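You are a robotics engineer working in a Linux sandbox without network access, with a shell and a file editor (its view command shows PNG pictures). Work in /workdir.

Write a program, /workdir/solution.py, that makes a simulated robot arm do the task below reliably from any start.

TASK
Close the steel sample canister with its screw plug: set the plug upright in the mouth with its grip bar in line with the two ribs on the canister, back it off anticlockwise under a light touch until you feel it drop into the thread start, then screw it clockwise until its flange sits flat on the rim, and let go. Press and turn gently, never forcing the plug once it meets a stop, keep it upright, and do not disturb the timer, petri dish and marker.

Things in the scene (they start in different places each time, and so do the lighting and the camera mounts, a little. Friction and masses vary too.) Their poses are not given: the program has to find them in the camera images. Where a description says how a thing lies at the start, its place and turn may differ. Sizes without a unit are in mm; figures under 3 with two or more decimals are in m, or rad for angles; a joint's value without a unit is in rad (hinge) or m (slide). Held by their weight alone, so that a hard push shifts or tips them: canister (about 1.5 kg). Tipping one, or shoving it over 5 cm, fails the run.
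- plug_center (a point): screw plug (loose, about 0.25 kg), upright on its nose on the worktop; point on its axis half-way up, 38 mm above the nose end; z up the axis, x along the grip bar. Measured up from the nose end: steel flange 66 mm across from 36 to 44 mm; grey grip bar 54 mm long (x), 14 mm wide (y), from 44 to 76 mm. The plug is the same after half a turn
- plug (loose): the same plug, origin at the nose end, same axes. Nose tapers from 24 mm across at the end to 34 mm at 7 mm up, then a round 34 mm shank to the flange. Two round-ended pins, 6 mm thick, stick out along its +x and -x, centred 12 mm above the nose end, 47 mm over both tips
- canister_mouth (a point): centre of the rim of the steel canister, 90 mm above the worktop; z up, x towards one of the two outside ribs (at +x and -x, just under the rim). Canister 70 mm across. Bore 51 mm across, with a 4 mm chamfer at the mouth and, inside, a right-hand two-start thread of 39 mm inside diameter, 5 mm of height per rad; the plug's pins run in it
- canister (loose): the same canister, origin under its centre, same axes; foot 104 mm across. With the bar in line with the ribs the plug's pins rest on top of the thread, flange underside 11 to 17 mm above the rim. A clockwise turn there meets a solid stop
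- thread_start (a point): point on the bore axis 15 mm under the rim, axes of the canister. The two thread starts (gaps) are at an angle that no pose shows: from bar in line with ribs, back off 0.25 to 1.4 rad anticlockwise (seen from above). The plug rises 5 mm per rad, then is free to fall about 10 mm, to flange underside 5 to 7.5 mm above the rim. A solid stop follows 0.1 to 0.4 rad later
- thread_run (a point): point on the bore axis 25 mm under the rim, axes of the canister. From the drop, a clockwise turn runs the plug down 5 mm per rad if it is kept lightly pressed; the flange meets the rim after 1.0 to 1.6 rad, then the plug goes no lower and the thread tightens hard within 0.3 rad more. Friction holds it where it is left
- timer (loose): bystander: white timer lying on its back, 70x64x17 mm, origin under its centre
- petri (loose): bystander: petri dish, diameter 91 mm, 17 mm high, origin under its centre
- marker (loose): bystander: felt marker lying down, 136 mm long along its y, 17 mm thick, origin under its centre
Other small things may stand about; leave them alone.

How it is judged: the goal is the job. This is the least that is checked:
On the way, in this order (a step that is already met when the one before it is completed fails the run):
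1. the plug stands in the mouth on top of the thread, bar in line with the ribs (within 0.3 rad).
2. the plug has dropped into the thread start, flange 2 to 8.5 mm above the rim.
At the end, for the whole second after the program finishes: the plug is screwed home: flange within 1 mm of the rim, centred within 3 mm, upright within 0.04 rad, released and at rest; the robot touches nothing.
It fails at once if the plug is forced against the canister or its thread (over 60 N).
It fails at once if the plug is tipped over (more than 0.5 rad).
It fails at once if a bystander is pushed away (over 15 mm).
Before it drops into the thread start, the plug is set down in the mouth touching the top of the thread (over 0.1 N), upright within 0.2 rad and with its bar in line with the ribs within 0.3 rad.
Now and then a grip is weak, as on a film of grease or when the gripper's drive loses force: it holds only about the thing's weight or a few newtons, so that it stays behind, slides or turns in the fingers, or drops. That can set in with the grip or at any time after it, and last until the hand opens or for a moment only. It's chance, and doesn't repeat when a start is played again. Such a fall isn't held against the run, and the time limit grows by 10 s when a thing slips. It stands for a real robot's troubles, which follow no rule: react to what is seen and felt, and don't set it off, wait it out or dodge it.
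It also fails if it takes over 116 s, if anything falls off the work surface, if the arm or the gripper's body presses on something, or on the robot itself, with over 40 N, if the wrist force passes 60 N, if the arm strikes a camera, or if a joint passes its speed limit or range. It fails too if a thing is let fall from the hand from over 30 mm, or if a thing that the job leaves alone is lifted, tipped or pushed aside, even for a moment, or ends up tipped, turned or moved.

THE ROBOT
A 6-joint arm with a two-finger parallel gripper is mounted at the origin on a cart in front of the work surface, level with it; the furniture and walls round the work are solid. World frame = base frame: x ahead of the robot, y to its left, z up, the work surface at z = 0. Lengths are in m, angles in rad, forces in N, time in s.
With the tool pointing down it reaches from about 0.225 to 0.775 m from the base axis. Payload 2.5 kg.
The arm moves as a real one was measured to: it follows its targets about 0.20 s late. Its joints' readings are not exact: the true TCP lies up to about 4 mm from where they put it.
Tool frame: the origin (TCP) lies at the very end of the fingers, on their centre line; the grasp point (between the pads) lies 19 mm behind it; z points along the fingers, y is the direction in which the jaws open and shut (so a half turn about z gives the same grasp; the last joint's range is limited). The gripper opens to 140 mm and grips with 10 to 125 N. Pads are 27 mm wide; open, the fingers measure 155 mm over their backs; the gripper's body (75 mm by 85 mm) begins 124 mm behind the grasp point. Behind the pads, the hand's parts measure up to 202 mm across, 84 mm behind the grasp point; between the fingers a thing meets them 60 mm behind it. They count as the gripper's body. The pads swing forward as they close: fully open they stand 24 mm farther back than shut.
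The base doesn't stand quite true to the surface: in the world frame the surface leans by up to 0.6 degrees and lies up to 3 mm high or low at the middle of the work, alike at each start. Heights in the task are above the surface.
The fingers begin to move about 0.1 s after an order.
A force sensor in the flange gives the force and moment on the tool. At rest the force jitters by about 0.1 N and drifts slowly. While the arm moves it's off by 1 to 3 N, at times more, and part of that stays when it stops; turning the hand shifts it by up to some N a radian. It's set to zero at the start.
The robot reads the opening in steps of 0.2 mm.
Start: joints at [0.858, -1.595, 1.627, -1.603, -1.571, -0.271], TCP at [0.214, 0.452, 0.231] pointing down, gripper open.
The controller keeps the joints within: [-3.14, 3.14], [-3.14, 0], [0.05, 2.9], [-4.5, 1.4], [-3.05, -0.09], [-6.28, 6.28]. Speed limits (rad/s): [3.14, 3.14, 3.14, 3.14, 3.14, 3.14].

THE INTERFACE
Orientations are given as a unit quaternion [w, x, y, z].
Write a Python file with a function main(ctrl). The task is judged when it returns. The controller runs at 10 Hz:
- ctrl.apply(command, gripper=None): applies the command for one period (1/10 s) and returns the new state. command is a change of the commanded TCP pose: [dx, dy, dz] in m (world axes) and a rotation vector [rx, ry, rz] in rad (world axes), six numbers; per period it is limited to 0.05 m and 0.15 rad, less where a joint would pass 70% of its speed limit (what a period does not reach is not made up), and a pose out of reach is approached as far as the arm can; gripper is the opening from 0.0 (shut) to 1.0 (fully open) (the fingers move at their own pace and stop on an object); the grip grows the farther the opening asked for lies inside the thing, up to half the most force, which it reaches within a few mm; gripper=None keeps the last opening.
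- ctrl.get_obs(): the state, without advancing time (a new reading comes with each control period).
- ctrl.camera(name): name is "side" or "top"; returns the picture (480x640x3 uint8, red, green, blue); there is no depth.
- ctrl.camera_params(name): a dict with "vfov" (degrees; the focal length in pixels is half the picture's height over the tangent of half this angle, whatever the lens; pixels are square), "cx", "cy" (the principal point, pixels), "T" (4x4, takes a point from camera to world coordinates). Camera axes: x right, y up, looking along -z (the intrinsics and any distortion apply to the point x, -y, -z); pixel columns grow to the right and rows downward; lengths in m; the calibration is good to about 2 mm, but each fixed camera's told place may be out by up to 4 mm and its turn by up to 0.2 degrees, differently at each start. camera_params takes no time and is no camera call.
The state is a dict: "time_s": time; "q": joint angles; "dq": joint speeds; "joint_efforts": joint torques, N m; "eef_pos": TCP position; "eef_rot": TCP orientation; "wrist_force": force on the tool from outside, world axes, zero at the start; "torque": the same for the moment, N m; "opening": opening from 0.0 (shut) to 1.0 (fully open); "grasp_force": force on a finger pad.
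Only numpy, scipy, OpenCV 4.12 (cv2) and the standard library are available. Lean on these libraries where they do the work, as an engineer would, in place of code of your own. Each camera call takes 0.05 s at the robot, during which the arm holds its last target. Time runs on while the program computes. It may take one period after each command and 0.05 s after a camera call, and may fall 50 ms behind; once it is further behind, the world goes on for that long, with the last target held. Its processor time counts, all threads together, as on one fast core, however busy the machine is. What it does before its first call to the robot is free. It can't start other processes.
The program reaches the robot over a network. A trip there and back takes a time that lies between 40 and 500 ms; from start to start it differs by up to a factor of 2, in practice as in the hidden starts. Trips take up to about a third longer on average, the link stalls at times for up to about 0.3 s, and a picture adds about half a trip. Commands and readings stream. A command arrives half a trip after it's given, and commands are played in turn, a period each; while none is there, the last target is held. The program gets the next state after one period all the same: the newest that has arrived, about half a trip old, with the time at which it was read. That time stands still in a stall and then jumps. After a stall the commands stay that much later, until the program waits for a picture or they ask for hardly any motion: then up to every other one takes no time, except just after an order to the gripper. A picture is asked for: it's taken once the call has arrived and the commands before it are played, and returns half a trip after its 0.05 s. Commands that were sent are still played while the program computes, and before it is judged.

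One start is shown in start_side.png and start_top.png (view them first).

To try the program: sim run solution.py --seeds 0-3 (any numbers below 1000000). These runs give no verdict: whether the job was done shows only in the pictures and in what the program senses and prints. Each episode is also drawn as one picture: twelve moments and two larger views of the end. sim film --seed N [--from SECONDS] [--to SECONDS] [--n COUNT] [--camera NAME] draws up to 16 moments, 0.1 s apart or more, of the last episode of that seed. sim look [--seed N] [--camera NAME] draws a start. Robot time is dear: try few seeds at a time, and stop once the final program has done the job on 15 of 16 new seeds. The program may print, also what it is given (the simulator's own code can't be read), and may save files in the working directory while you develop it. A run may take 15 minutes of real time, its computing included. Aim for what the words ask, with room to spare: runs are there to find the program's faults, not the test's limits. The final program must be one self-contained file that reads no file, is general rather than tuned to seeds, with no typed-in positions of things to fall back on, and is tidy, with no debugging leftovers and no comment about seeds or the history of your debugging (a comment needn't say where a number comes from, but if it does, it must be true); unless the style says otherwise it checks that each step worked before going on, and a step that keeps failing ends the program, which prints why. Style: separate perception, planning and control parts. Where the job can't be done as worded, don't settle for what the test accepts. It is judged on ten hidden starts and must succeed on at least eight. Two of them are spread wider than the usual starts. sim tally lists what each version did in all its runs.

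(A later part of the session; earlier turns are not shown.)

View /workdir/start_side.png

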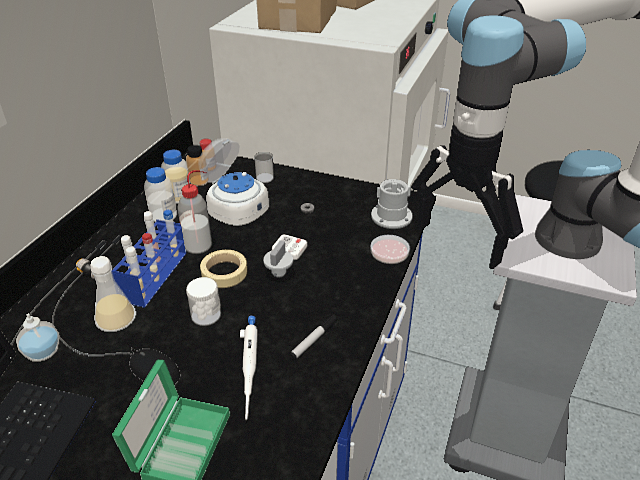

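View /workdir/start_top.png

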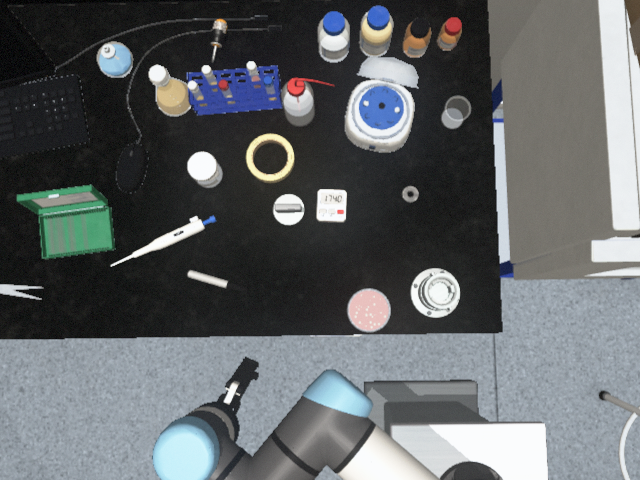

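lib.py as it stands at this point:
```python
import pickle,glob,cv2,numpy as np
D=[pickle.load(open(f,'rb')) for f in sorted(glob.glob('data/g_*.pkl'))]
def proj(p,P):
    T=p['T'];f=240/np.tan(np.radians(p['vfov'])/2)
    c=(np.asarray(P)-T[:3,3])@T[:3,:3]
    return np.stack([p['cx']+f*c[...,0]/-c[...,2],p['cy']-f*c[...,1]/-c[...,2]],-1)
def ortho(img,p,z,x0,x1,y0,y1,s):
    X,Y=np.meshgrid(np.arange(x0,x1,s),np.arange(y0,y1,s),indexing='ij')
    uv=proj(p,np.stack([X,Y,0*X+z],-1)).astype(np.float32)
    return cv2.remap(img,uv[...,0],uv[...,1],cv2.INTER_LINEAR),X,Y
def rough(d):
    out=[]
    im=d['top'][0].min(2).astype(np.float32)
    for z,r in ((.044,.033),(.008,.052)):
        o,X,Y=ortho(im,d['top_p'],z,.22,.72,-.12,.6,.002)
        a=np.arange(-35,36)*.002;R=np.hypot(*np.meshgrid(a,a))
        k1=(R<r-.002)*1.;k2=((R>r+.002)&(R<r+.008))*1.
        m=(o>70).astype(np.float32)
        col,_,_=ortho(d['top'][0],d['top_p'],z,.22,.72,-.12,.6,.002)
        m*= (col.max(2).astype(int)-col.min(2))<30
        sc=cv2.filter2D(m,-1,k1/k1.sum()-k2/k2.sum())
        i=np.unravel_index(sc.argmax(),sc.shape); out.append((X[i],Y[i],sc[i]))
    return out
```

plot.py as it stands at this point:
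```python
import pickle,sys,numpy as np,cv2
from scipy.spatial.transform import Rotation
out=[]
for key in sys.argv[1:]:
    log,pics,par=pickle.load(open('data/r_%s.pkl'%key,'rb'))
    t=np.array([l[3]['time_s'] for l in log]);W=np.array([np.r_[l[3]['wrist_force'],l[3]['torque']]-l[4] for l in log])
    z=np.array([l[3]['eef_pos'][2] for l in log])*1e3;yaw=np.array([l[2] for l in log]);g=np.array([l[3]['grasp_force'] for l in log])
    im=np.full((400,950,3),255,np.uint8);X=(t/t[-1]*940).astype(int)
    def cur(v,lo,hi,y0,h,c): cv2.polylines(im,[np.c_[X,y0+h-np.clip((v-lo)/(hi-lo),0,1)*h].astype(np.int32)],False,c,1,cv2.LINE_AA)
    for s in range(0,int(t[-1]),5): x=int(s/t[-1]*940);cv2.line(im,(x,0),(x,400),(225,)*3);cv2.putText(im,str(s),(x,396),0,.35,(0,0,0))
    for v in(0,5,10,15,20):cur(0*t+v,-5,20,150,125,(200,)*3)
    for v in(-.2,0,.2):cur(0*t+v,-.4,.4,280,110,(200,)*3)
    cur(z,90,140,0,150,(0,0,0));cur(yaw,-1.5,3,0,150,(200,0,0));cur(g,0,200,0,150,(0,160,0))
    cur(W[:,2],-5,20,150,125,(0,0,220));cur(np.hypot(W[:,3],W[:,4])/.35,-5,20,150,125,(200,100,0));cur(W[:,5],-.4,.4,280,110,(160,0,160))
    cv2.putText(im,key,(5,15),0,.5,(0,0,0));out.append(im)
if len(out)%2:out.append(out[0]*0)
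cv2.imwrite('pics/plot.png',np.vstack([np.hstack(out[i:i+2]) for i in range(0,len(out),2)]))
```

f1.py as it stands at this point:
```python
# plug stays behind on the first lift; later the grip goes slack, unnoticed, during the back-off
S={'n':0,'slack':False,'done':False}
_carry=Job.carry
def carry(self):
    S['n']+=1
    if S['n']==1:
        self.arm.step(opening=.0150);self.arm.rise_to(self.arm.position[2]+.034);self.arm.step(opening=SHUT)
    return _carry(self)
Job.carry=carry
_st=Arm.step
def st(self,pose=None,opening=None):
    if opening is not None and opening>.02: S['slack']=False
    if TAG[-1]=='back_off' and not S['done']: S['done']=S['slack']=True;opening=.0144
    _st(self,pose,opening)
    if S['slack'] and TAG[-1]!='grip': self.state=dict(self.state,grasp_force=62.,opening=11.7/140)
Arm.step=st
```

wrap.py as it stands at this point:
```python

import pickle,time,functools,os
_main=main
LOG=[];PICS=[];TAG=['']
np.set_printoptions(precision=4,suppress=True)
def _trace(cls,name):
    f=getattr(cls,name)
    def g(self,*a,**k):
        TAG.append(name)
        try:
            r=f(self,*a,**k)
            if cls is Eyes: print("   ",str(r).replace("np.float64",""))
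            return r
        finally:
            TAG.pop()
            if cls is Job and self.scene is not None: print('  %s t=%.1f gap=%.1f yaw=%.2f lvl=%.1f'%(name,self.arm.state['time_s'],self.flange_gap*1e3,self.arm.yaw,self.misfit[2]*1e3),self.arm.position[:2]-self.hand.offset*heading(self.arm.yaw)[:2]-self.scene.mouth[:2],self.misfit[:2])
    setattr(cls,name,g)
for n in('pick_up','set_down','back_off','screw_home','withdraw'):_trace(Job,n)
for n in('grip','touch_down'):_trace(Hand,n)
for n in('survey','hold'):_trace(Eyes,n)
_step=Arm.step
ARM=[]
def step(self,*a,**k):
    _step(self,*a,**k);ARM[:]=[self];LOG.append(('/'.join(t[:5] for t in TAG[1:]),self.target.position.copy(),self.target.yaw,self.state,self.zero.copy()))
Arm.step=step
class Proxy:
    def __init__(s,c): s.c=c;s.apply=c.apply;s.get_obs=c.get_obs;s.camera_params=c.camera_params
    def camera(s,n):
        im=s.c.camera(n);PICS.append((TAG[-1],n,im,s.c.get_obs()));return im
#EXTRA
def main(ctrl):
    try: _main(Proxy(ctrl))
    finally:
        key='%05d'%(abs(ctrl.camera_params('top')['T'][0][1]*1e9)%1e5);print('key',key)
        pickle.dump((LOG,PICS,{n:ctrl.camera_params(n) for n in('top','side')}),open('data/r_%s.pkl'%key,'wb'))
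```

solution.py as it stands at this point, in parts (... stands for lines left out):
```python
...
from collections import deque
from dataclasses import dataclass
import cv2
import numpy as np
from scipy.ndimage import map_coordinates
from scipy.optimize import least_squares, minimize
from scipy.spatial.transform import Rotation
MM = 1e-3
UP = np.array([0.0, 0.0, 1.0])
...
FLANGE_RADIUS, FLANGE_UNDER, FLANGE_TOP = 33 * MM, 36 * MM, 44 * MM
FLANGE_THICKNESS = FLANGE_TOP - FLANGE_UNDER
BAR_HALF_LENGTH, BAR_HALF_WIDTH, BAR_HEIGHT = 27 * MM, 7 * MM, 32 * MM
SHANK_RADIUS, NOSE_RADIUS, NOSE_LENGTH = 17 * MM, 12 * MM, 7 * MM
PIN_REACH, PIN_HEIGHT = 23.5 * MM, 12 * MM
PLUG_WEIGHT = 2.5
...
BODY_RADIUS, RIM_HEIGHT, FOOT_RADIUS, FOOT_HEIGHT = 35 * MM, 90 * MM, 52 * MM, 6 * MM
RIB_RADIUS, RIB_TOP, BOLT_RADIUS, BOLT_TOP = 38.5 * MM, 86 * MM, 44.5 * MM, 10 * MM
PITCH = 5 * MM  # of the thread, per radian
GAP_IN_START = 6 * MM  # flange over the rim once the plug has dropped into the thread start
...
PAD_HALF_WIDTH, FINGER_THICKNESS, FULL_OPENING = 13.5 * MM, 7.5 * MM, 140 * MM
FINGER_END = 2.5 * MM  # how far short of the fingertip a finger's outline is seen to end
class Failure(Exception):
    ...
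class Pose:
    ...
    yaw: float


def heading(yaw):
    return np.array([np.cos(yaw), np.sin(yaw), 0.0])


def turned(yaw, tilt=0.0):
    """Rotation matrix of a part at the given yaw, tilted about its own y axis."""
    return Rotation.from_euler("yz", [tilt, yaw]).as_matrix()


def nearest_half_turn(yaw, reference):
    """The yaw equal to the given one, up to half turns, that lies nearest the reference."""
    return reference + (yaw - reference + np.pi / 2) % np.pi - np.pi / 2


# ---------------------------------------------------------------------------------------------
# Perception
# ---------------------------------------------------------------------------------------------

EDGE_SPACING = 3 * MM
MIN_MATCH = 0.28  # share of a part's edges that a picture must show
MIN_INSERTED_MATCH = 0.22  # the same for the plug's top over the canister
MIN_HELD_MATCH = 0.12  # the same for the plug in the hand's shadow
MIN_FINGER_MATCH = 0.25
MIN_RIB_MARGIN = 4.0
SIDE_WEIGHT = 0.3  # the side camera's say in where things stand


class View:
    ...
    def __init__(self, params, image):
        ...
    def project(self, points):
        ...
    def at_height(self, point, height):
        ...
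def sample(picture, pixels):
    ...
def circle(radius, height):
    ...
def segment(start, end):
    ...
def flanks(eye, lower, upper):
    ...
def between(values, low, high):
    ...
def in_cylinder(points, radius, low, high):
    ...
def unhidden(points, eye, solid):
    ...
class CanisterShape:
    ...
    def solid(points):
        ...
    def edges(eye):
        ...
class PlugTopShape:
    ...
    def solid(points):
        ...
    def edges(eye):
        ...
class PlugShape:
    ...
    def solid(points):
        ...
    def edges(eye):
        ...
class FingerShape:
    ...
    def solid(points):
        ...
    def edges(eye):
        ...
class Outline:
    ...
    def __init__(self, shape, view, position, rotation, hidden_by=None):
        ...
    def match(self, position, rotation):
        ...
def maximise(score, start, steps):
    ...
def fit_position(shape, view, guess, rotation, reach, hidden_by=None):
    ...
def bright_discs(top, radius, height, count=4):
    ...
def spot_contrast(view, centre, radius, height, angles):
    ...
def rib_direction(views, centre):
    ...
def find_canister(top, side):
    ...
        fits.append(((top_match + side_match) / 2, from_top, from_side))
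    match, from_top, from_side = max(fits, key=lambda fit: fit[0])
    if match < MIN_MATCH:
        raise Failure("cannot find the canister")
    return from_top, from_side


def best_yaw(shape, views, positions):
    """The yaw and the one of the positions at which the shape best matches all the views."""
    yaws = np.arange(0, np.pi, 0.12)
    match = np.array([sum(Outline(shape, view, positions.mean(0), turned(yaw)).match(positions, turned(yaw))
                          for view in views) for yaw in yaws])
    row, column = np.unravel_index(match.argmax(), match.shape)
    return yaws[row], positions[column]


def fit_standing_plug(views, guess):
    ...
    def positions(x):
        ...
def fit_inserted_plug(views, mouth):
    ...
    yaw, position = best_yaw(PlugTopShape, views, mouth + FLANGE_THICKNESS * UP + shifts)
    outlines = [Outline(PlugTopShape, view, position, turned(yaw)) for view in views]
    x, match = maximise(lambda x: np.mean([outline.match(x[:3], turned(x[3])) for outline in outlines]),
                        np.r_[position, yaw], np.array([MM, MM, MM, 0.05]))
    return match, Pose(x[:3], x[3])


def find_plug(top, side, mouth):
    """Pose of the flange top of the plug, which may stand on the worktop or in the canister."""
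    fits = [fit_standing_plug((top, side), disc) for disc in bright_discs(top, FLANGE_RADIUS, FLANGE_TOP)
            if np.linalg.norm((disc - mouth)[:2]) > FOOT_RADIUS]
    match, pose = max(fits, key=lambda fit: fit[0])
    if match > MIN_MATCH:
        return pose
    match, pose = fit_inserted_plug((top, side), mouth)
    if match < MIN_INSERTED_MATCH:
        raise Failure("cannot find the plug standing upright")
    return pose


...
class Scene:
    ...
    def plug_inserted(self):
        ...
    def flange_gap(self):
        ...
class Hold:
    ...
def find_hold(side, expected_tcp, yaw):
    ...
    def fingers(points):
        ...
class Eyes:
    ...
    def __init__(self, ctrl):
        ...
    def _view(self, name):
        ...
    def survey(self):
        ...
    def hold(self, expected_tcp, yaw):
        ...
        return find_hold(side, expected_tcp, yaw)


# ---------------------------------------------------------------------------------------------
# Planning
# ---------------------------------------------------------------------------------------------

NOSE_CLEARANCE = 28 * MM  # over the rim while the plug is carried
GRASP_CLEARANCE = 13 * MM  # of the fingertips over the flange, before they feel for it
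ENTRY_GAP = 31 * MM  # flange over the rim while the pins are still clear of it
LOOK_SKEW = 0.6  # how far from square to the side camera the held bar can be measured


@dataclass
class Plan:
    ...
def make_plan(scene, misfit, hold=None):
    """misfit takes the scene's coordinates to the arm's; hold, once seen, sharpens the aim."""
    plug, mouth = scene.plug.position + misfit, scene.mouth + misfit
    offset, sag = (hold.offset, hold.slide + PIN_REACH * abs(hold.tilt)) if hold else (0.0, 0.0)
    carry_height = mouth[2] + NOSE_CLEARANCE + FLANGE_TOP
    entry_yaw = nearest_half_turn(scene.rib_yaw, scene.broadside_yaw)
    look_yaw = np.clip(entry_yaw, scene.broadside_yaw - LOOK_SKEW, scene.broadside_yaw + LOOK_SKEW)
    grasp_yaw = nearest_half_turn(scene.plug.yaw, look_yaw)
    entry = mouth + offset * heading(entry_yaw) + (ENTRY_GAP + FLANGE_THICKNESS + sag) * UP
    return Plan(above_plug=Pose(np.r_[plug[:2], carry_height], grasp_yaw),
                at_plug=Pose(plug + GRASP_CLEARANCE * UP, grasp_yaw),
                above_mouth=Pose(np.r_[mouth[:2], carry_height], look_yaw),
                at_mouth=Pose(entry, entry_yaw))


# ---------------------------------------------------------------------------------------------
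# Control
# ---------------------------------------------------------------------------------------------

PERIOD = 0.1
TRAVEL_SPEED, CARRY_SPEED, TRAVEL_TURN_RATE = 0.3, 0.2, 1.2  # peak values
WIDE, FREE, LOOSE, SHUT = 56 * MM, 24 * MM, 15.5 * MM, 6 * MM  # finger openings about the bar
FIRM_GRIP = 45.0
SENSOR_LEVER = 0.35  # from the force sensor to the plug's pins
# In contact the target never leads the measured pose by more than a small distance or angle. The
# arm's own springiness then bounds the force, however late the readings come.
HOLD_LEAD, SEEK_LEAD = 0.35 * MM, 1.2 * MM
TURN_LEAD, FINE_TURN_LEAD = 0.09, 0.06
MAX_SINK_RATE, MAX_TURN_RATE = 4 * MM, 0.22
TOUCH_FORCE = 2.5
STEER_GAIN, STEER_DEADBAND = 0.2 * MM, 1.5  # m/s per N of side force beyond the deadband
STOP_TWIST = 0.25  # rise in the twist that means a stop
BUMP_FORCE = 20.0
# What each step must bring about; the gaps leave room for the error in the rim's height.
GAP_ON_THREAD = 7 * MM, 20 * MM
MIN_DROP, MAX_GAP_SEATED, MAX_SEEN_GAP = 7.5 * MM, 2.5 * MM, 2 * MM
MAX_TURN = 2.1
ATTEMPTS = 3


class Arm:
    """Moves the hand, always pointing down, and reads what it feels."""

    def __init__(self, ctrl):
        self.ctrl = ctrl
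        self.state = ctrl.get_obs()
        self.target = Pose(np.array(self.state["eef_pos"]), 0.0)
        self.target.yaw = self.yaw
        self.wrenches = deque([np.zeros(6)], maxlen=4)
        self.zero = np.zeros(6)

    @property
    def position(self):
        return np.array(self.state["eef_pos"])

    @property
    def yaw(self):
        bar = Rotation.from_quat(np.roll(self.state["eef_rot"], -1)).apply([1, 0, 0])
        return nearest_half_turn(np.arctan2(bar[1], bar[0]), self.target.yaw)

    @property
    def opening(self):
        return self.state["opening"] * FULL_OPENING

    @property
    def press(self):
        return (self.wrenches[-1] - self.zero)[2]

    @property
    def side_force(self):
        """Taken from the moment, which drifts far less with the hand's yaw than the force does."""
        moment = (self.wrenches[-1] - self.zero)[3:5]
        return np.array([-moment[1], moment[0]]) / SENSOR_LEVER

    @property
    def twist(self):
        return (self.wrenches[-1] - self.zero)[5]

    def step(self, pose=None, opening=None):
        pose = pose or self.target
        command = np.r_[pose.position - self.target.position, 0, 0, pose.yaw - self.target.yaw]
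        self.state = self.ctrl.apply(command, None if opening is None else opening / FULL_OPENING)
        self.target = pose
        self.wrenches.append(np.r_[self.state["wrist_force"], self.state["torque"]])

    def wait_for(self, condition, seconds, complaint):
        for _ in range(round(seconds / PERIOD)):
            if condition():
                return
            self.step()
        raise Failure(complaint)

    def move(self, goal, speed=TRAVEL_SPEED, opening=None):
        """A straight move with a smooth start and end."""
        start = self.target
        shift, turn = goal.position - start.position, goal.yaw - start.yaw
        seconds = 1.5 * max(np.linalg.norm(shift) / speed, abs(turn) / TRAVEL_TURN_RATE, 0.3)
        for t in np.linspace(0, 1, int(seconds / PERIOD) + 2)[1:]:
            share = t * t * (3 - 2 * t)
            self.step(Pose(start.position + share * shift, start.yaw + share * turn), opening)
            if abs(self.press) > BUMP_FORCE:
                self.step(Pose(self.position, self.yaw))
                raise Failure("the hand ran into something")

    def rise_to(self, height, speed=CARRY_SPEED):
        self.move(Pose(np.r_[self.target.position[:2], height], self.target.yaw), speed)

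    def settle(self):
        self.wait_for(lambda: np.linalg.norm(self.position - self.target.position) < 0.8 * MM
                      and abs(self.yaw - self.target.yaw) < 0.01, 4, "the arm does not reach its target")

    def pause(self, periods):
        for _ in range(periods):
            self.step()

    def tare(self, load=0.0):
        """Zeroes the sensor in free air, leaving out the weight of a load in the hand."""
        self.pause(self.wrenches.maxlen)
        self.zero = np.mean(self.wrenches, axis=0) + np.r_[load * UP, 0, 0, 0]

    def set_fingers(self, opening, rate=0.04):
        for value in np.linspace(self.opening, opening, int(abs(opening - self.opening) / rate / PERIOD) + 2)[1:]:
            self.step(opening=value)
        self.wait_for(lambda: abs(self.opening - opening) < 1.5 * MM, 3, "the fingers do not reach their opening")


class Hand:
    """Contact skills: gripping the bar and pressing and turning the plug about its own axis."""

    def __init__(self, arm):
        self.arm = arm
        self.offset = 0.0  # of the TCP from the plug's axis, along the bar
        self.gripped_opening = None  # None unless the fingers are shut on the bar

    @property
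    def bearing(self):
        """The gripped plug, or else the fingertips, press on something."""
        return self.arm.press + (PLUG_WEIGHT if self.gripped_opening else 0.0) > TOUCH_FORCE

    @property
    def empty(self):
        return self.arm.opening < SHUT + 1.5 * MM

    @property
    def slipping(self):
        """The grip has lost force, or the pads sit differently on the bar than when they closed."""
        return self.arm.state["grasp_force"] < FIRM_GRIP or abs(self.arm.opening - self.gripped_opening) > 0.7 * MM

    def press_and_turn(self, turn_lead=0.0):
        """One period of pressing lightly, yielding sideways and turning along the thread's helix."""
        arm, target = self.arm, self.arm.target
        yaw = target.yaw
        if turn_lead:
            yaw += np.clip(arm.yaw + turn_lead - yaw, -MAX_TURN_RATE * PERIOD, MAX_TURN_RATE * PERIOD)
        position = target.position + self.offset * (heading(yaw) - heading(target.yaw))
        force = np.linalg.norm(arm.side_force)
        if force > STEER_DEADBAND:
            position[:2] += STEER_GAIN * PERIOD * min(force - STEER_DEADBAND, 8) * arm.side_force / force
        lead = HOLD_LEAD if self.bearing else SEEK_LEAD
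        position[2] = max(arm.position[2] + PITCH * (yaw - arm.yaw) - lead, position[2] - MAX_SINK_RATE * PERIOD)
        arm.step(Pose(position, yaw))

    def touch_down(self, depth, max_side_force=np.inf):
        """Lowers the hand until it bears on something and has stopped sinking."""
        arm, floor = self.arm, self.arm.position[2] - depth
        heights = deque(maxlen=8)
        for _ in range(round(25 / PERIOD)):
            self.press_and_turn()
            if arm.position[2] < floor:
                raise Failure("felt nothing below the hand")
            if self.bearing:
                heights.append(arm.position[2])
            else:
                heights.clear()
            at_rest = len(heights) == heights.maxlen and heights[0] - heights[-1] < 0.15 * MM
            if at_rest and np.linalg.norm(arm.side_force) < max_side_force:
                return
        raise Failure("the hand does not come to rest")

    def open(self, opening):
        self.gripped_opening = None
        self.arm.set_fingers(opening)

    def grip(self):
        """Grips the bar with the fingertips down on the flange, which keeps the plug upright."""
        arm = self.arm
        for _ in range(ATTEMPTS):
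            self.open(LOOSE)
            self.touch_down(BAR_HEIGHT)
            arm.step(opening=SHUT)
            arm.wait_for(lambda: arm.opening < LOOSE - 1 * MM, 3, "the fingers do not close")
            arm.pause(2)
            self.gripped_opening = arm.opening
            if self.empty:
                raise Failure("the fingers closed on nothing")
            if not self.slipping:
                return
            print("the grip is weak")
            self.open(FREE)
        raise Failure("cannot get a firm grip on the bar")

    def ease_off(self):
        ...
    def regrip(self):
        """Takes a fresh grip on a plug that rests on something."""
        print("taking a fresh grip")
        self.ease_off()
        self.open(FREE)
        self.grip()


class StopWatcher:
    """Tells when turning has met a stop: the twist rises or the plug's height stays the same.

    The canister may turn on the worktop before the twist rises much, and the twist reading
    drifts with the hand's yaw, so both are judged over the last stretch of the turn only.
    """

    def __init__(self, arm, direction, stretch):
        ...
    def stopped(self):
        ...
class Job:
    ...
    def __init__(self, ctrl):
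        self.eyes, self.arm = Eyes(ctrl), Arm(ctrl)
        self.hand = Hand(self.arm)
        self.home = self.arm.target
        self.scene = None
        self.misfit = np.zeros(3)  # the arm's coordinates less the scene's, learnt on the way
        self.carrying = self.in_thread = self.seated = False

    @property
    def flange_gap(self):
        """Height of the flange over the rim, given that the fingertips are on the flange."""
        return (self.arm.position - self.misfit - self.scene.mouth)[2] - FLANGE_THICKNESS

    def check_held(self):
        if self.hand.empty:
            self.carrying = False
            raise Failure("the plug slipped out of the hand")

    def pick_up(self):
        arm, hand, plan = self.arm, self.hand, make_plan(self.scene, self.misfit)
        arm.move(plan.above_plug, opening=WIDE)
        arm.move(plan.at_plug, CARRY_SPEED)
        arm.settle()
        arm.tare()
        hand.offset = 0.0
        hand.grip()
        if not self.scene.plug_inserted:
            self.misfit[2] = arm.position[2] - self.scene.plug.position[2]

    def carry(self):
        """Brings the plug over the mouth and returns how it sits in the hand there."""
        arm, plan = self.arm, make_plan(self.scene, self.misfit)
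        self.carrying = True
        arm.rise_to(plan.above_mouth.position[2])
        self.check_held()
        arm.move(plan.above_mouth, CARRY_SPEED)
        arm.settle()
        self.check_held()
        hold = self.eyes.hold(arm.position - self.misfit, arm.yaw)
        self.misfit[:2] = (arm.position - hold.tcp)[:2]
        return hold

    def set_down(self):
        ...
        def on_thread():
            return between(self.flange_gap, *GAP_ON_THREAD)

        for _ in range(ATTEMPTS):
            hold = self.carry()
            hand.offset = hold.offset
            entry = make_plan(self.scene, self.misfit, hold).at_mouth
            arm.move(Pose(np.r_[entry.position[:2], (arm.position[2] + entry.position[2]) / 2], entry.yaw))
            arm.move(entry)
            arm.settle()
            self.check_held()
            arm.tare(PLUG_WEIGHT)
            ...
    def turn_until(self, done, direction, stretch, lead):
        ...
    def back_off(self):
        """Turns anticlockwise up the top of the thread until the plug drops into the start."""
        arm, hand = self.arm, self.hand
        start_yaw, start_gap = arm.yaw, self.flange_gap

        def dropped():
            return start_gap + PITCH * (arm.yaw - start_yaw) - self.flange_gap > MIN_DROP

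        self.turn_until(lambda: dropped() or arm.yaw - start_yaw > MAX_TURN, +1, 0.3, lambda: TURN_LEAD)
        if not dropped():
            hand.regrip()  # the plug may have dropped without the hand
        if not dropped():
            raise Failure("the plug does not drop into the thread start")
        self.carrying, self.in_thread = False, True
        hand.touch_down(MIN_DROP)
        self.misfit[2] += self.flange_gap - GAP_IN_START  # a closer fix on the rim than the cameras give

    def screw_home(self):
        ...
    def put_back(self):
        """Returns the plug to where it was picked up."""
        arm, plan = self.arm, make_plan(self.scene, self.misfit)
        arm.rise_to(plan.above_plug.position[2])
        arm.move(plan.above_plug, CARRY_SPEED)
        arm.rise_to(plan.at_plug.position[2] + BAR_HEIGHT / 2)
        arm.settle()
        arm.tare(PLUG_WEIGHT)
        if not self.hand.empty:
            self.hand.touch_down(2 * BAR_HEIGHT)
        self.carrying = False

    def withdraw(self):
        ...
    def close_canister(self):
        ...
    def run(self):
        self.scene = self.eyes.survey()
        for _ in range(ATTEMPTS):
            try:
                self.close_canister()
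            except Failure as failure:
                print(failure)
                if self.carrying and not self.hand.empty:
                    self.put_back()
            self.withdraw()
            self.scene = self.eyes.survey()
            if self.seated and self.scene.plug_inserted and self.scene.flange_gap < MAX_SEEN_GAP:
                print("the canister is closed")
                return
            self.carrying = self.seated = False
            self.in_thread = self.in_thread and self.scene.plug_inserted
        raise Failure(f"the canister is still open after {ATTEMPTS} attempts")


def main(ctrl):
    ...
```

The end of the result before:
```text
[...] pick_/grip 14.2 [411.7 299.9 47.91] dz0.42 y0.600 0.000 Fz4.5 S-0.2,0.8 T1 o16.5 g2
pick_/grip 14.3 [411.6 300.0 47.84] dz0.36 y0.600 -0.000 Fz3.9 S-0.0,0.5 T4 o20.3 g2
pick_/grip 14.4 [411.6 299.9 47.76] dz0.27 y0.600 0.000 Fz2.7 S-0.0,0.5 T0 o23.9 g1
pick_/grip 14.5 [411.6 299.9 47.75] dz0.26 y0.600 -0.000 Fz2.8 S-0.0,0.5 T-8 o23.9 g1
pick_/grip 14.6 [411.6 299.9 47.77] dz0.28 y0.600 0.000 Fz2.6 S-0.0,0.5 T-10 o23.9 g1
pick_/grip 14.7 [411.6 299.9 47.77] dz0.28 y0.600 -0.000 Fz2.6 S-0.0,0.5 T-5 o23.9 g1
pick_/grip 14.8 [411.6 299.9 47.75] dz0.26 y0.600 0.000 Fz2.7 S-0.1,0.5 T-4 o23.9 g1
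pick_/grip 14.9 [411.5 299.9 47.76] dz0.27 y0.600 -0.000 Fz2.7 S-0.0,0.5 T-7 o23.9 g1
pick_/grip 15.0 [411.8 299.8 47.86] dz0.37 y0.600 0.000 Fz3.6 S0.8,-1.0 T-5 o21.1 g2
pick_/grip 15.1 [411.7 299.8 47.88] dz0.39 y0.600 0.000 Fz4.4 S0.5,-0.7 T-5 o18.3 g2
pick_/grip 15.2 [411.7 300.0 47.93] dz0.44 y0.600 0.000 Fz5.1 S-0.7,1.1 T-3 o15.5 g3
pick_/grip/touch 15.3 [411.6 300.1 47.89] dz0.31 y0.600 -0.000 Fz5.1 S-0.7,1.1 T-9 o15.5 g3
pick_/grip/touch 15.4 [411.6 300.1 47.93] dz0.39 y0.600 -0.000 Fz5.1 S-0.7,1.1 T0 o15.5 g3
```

```bash
cd /workdir; python3 - <<'E'
s=open('solution.py').read()
def rep(a,b):
    global s
    assert s.count(a)==1,(s.count(a),a)
    s=s.replace(a,b)
rep('''def turned(yaw, tilt=0.0):
    """Rotation matrix of a part at the given yaw, tilted about its own y axis."""
    return Rotation.from_euler("yz", [tilt, yaw]).as_matrix()''','''def turned(yaw, tilt=0.0, lean=0.0):
    """Rotation matrix of a part at the given yaw, tilted about its y axis and leaning about its x axis."""
    return Rotation.from_euler("xyz", [lean, tilt, yaw]).as_matrix()''')
a=s.index('def best_yaw');b=s.index('def find_plug')
s=s[:a]+'''def coarse_match(shape, views, positions, rotation):
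    """The best match over all the views among the positions, and that position."""
    match = np.mean([Outline(shape, view, positions.mean(0), rotation).match(positions, rotation)
                     for view in views], axis=0)
    return match.max(), positions[match.argmax()]


def fit_standing_plug(views, guess):
    """The match and the pose of a plug on the worktop. The views are fitted apart, then crossed."""
    nearby = guess + np.mgrid[-6:7:2, -6:7:2, 0:1].reshape(3, -1).T * MM
    yaw = max(BAR_YAWS, key=lambda yaw: coarse_match(PlugShape, views, nearby, turned(yaw))[0])
    start = [fit_position(PlugShape, view, guess, turned(yaw), 10 * MM)[0] for view in views]
    outlines = [Outline(PlugShape, view, seen, turned(yaw)) for view, seen in zip(views, start)]

    def positions(x):
        return np.r_[x[0:2], guess[2]], np.r_[x[2:4], guess[2]]

    x, match = maximise(lambda x: np.mean([o.match(p, turned(x[4])) for o, p in zip(outlines, positions(x))]),
                        np.r_[start[0][:2], start[1][:2], yaw], np.array([MM, MM, MM, MM, 0.05]))
    pixels = [view.project(seen) for view, seen in zip(views, positions(x))]
    crossing = least_squares(lambda p: np.concatenate([v.project(p) - px for v, px in zip(views, pixels)]), guess)
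    return match, Pose(crossing.x, x[4])


def fit_inserted_plug(views, mouth):
    """The match and the pose of a plug in the mouth, as it would stand if it did not lean on its pins."""
    upright = mouth + FLANGE_THICKNESS * UP + np.mgrid[-2:3:2, -2:3:2, -2:23:2].reshape(3, -1).T * MM

    def sway(rotation):
        return (FLANGE_TOP - PIN_HEIGHT) * (rotation[:, 2] - UP)

    def coarse(yaw, lean):
        rotation = turned(yaw, lean=lean)
        return *coarse_match(PlugTopShape, views, upright + sway(rotation), rotation), yaw, lean

    _, position, yaw, lean = max((coarse(yaw, lean) for yaw in BAR_YAWS for lean in (0, -0.2, 0.2, -0.4, 0.4)),
                                 key=lambda fit: fit[0])
    outlines = [Outline(PlugTopShape, view, position, turned(yaw, lean=lean)) for view in views]
    x, match = maximise(lambda x: np.mean([o.match(x[:3], turned(x[3], lean=x[4])) for o in outlines]),
                        np.r_[position, yaw, lean], np.array([MM, MM, MM, 0.05, 0.05]))
    return match, Pose(np.r_[mouth[:2], x[2] - sway(turned(x[3], lean=x[4]))[2]], x[3])


'''+s[b:]
rep("EDGE_SPACING = 3 * MM\n","EDGE_SPACING = 3 * MM\nBAR_YAWS = np.arange(0, np.pi, 0.13)\n")
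rep("NOSE_CLEARANCE = 28 * MM  # over the rim while the plug is carried","NOSE_CLEARANCE = 32 * MM  # over the rim while the plug is carried, enough for it to slide in the hand")
rep("WIDE, FREE, LOOSE, SHUT = 56 * MM, 24 * MM, 15.5 * MM, 6 * MM  # finger openings about the bar","WIDE, FREE, LOOSE, SHUT = 70 * MM, 24 * MM, 15 * MM, 6 * MM  # finger openings about the bar")
rep("HOLD_LEAD, SEEK_LEAD = 0.35 * MM, 1.2 * MM","HOLD_LEAD, FIRM_LEAD, SEEK_LEAD = 0.35 * MM, 0.9 * MM, 1.2 * MM")
rep("def press_and_turn(self, turn_lead=0.0):","def press_and_turn(self, turn_lead=0.0, press_lead=HOLD_LEAD):")
rep("lead = HOLD_LEAD if self.bearing","lead = press_lead if self.bearing")
rep("def touch_down(self, depth, max_side_force=np.inf):","def touch_down(self, depth, press_lead=HOLD_LEAD, max_side_force=np.inf):")
rep("            self.press_and_turn()\n","            self.check_held()\n            self.press_and_turn(press_lead=press_lead)\n")
rep("def move(self, goal, speed=TRAVEL_SPEED, opening=None):\n        \"\"\"A straight move with a smooth start and end.\"\"\"","def move(self, goal, speed=TRAVEL_SPEED, opening=None, check=lambda: None):\n        \"\"\"A straight move with a smooth start and end; check may stop it by raising.\"\"\"")
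rep("            share = t * t","            check()\n            share = t * t")
rep('''    @property
    def empty(self):
        return self.arm.opening < SHUT + 1.5 * MM

''','')
rep('''    def press_and_turn(''','''    def check_held(self):
        if self.gripped_opening and self.arm.opening < SHUT + 1 * MM:
            self.gripped_opening = None
            raise Failure("the plug is not in the hand")

    def press_and_turn(''')
a=s.index('    def grip(self)');b=s.index('class StopWatcher')
s=s[:a]+'''    def grip(self, press_lead=HOLD_LEAD):
        """Slides the fingers down the bar and grips it with their tips on the flange.

        Both the close-set fingers and their tips keep a plug upright that stands only on its pins.
        """
        arm = self.arm
        for _ in range(ATTEMPTS):
            self.open(LOOSE)
            self.touch_down(BAR_HEIGHT + 5 * MM, press_lead)
            self.ease_off()
            arm.step(opening=SHUT)
            arm.wait_for(lambda: arm.opening < 2 * BAR_HALF_WIDTH, 3, "the fingers do not close")
            arm.pause(2)
            self.gripped_opening = arm.opening
            self.check_held()
            if not self.slipping:
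                return
            print("the grip is weak")
            self.open(FREE)
        raise Failure("cannot get a firm grip on the bar")

    def regrip(self):
        """Takes a fresh grip on a plug that stands in the canister."""
        print("taking a fresh grip")
        self.grip(FIRM_LEAD)

    def ease_off(self):
        """Takes the hand's press off the plug."""
        self.arm.step(Pose(np.r_[self.arm.target.position[:2], self.arm.position[2]], self.arm.target.yaw))


'''+s[b:]
rep('''    def check_held(self):
        if self.hand.empty:
            self.carrying = False
            raise Failure("the plug slipped out of the hand")

''','')
rep('''        arm, plan = self.arm, make_plan(self.scene, self.misfit)
        self.carrying = True
        arm.rise_to(plan.above_mouth.position[2])
        self.check_held()
        arm.move(plan.above_mouth, CARRY_SPEED)
        arm.settle()
        self.check_held()
''','''        arm, hand, plan = self.arm, self.hand, make_plan(self.scene, self.misfit)
        arm.rise_to(plan.above_mouth.position[2])
        arm.move(plan.above_mouth, CARRY_SPEED, check=hand.check_held)
        arm.settle()
        hand.check_held()
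''')
rep('''entry.yaw))
            arm.move(entry)
            arm.settle()
            self.check_held()
''','''entry.yaw),
                     check=hand.check_held)
            arm.settle()
            arm.move(entry, check=hand.check_held)
            arm.settle()
''')
rep("self.carrying, self.in_thread = False, True","self.in_thread = True")
rep("self.carrying = self.in_thread = self.seated = False","self.in_thread = self.seated = False")
rep('''        if not self.hand.empty:
            self.hand.touch_down(2 * BAR_HEIGHT)
        self.carrying = False
''','''        self.hand.touch_down(2 * BAR_HEIGHT)
''')
rep("if self.carrying and not self.hand.empty:","if self.hand.gripped_opening and not self.in_thread:")
rep("self.carrying = self.seated = False","self.seated = False")
rep("abs(self.opening - opening) < 1.5 * MM","abs(self.opening - opening) < 0.8 * MM")
rep("def set_fingers(self, opening, rate=0.04)","def set_fingers(self, opening, rate=0.05)")
open('solution.py','w').write(s)
E
sed -i 's/position\[2\]+.034)/position[2]+.06)/' f1.py
cat > f4.py <<'E'
# plug held 26 mm low
S={'n':0}
_carry=Job.carry
def carry(self):
    S['n']+=1;a=self.arm
    if S['n']==1:
        a.set_fingers(.016);a.rise_to(a.position[2]+.025);a.settle();a.step(opening=SHUT);a.pause(6)
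    return _carry(self)
Job.carry=carry
E
cat > t7.py <<'E'
import pickle,sys,time
from solution import *
from lib import D
np.set_printoptions(precision=1,suppress=True)
def go(par,ims):
    top,side=View(par['top'],ims[0]),View(par['side'],ims[1]);c=find_canister(top,side);can=c[0]+.3*(c[1]-c[0]);m=.045*UP
    for v,s in zip((top,side),c): v.centre=v.centre+v.project(s+m)-v.project(can+m)
    t=time.time();mt,p=fit_inserted_plug((top,side),can+.09*UP);print('%.2f'%mt,(p.position-can-.098*UP)[2].round(4)*1e3,'%.2f'%p.yaw,'%.1fs'%(time.time()-t))
for key in sys.argv[1:]:
    log,pics,par=pickle.load(open('data/r_%s.pkl'%key,'rb'));print(key,end=' ')
    go(par,[pics[-2][2],pics[-1][2]])
for d in D[::2]: go({n:d[n+'_p'] for n in('top','side')},[d['top'][0],d['side'][0]])
E
python3 t7.py 33021 75239 77966 03123 12433 32008 $(awk '/key/{print $2}' all.txt)
sed -i 's/^    _step(self,\*a,\*\*k);/    if self.state["time_s"]>114: raise SystemExit\n&/' wrap.py
rm -f l2.txt; for k in 2:17 4:16; do cat solution.py <(sed "/#EXTRA/r f${k%:*}.py" wrap.py) > dev.py; sim run dev.py --seeds ${k#*:} >> l2.txt; done; sed 's/peaks (.*): //; s/array//g; s/broadside.*//' l2.txt;  python3 plot.py $(awk '/key/{print $2}' l2.txt)
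```

View /workdir/pics/plot.png

```text
33021 0.36 9.799999999999999 2.44 0.6s
75239 0.13 -1.7 2.07 0.5s
77966 0.29 -1.4 2.29 0.5s
03123 0.29 -0.5 2.22 0.5s
12433 0.32 -1.2 2.26 0.5s
32008 0.35 -2.5 0.51 0.5s
49935 0.32 0.6 0.18 0.6s
95843 0.34 -3.1 0.04 0.6s
06256 0.25 -2.9 2.31 0.6s
36308 0.27 -1.7 1.93 0.6s
22791 0.33 -1.6 2.31 0.6s
54003 0.34 -2.3 2.08 0.6s
16558 0.34 -1.7 0.03 0.6s
27541 0.31 -1.5 2.32 0.6s
0.18 -10.200000000000001 1.37 0.6s
0.18 -3.8 1.16 0.6s
0.17 23.5 0.62 0.6s
0.18 -7.2 0.58 0.6s
0.20 0.8 -0.04 0.6s
0.17 -2.7 3.06 0.6s
0.19 -0.2 0.35 0.5s
0.21 -1.0 0.68 0.5s
seed 17: ran (94.26 s, 2.15 s of it while the program computed)
  {'wrist_N': 11.25, 'joint_speed': 0.45}
  printed:
        Scene(mouth=([0.5185, 0.1219, 0.09  ]), rib_yaw=(3.001966313430247), plug=Pose(position=([0.5523, 0.2971, 0.0432]), yaw=(1.5660815506210748)), 
      pick_up t=16.1 gap=-54.8 yaw=-1.58 lvl=6.2 [0.0342 0.1753] [0. 0.]
        Hold(tcp=([0.5151, 0.1177, 0.1658]), offset=(-0.0073248499906309935), slide=(0.0105), tilt=(-0.2631791665147966))
    taking a fresh grip
      set_down t=62.2 gap=13.3 yaw=-0.14 lvl=6.2 [0.0038 0.0051] [0.0034 0.0049]
      back_off t=74.4 gap=6.0 yaw=0.45 lvl=4.6 [0.004  0.0044] [0.0034 0.0049]
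    taking a fresh grip
      screw_home t=85.3 gap=2.3 yaw=-0.42 lvl=4.6 [0.0043 0.0045] [0.0034 0.0049]
      withdraw t=90.1 gap=128.6 yaw=0.82 lvl=4.6 [-0.2416  0.2746] [0.0034 0.0049]
        Scene(mouth=([0.5187, 0.1218, 0.09  ]), rib_yaw=(3.001966313430247), plug=Pose(position=([0.5187, 0.1218, 0.0995]), yaw=(2.606963016894289)), 
    the canister is closed
    key 87370
seed 17 drawn, picture: /workdir/pics/film_38_17.png
1 run
seed 16: ran (94.5 s, 2.37 s of it while the program computed)
  {'wrist_N': 10.43, 'joint_speed': 0.33}
  printed:
        Scene(mouth=([0.5704, 0.0817, 0.09  ]), rib_yaw=(2.9845130209103035), plug=Pose(position=([0.4143, 0.4282, 0.0417]), yaw=(1.9723939263032846)), 
      pick_up t=14.5 gap=-56.3 yaw=-1.17 lvl=6.4 [-0.1557  0.3467] [0. 0.]
        Hold(tcp=([0.5686, 0.0747, 0.1658]), offset=(0.005058508520634914), slide=(0.026000000000000002), tilt=(0.03308442652748213))
    taking a fresh grip
      set_down t=60.3 gap=12.5 yaw=-0.16 lvl=6.4 [0.0019 0.0072] [0.0014 0.0075]
      back_off t=73.6 gap=6.0 yaw=0.79 lvl=5.6 [0.0017 0.0074] [0.0014 0.0075]
      screw_home t=85.2 gap=0.7 yaw=-0.45 lvl=5.6 [0.0017 0.0073] [0.0014 0.0075]
      withdraw t=90.4 gap=127.6 yaw=0.86 lvl=5.6 [-0.2998  0.3072] [0.0014 0.0075]
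        Scene(mouth=([0.5704, 0.0813, 0.09  ]), rib_yaw=(2.9845130209103035), plug=Pose(position=([0.5704, 0.0813, 0.098 ]), yaw=(2.6334640166602203)), 
    the canister is closed
    key 33021
seed 16 drawn, picture: /workdir/pics/film_39_16.png
1 run
```

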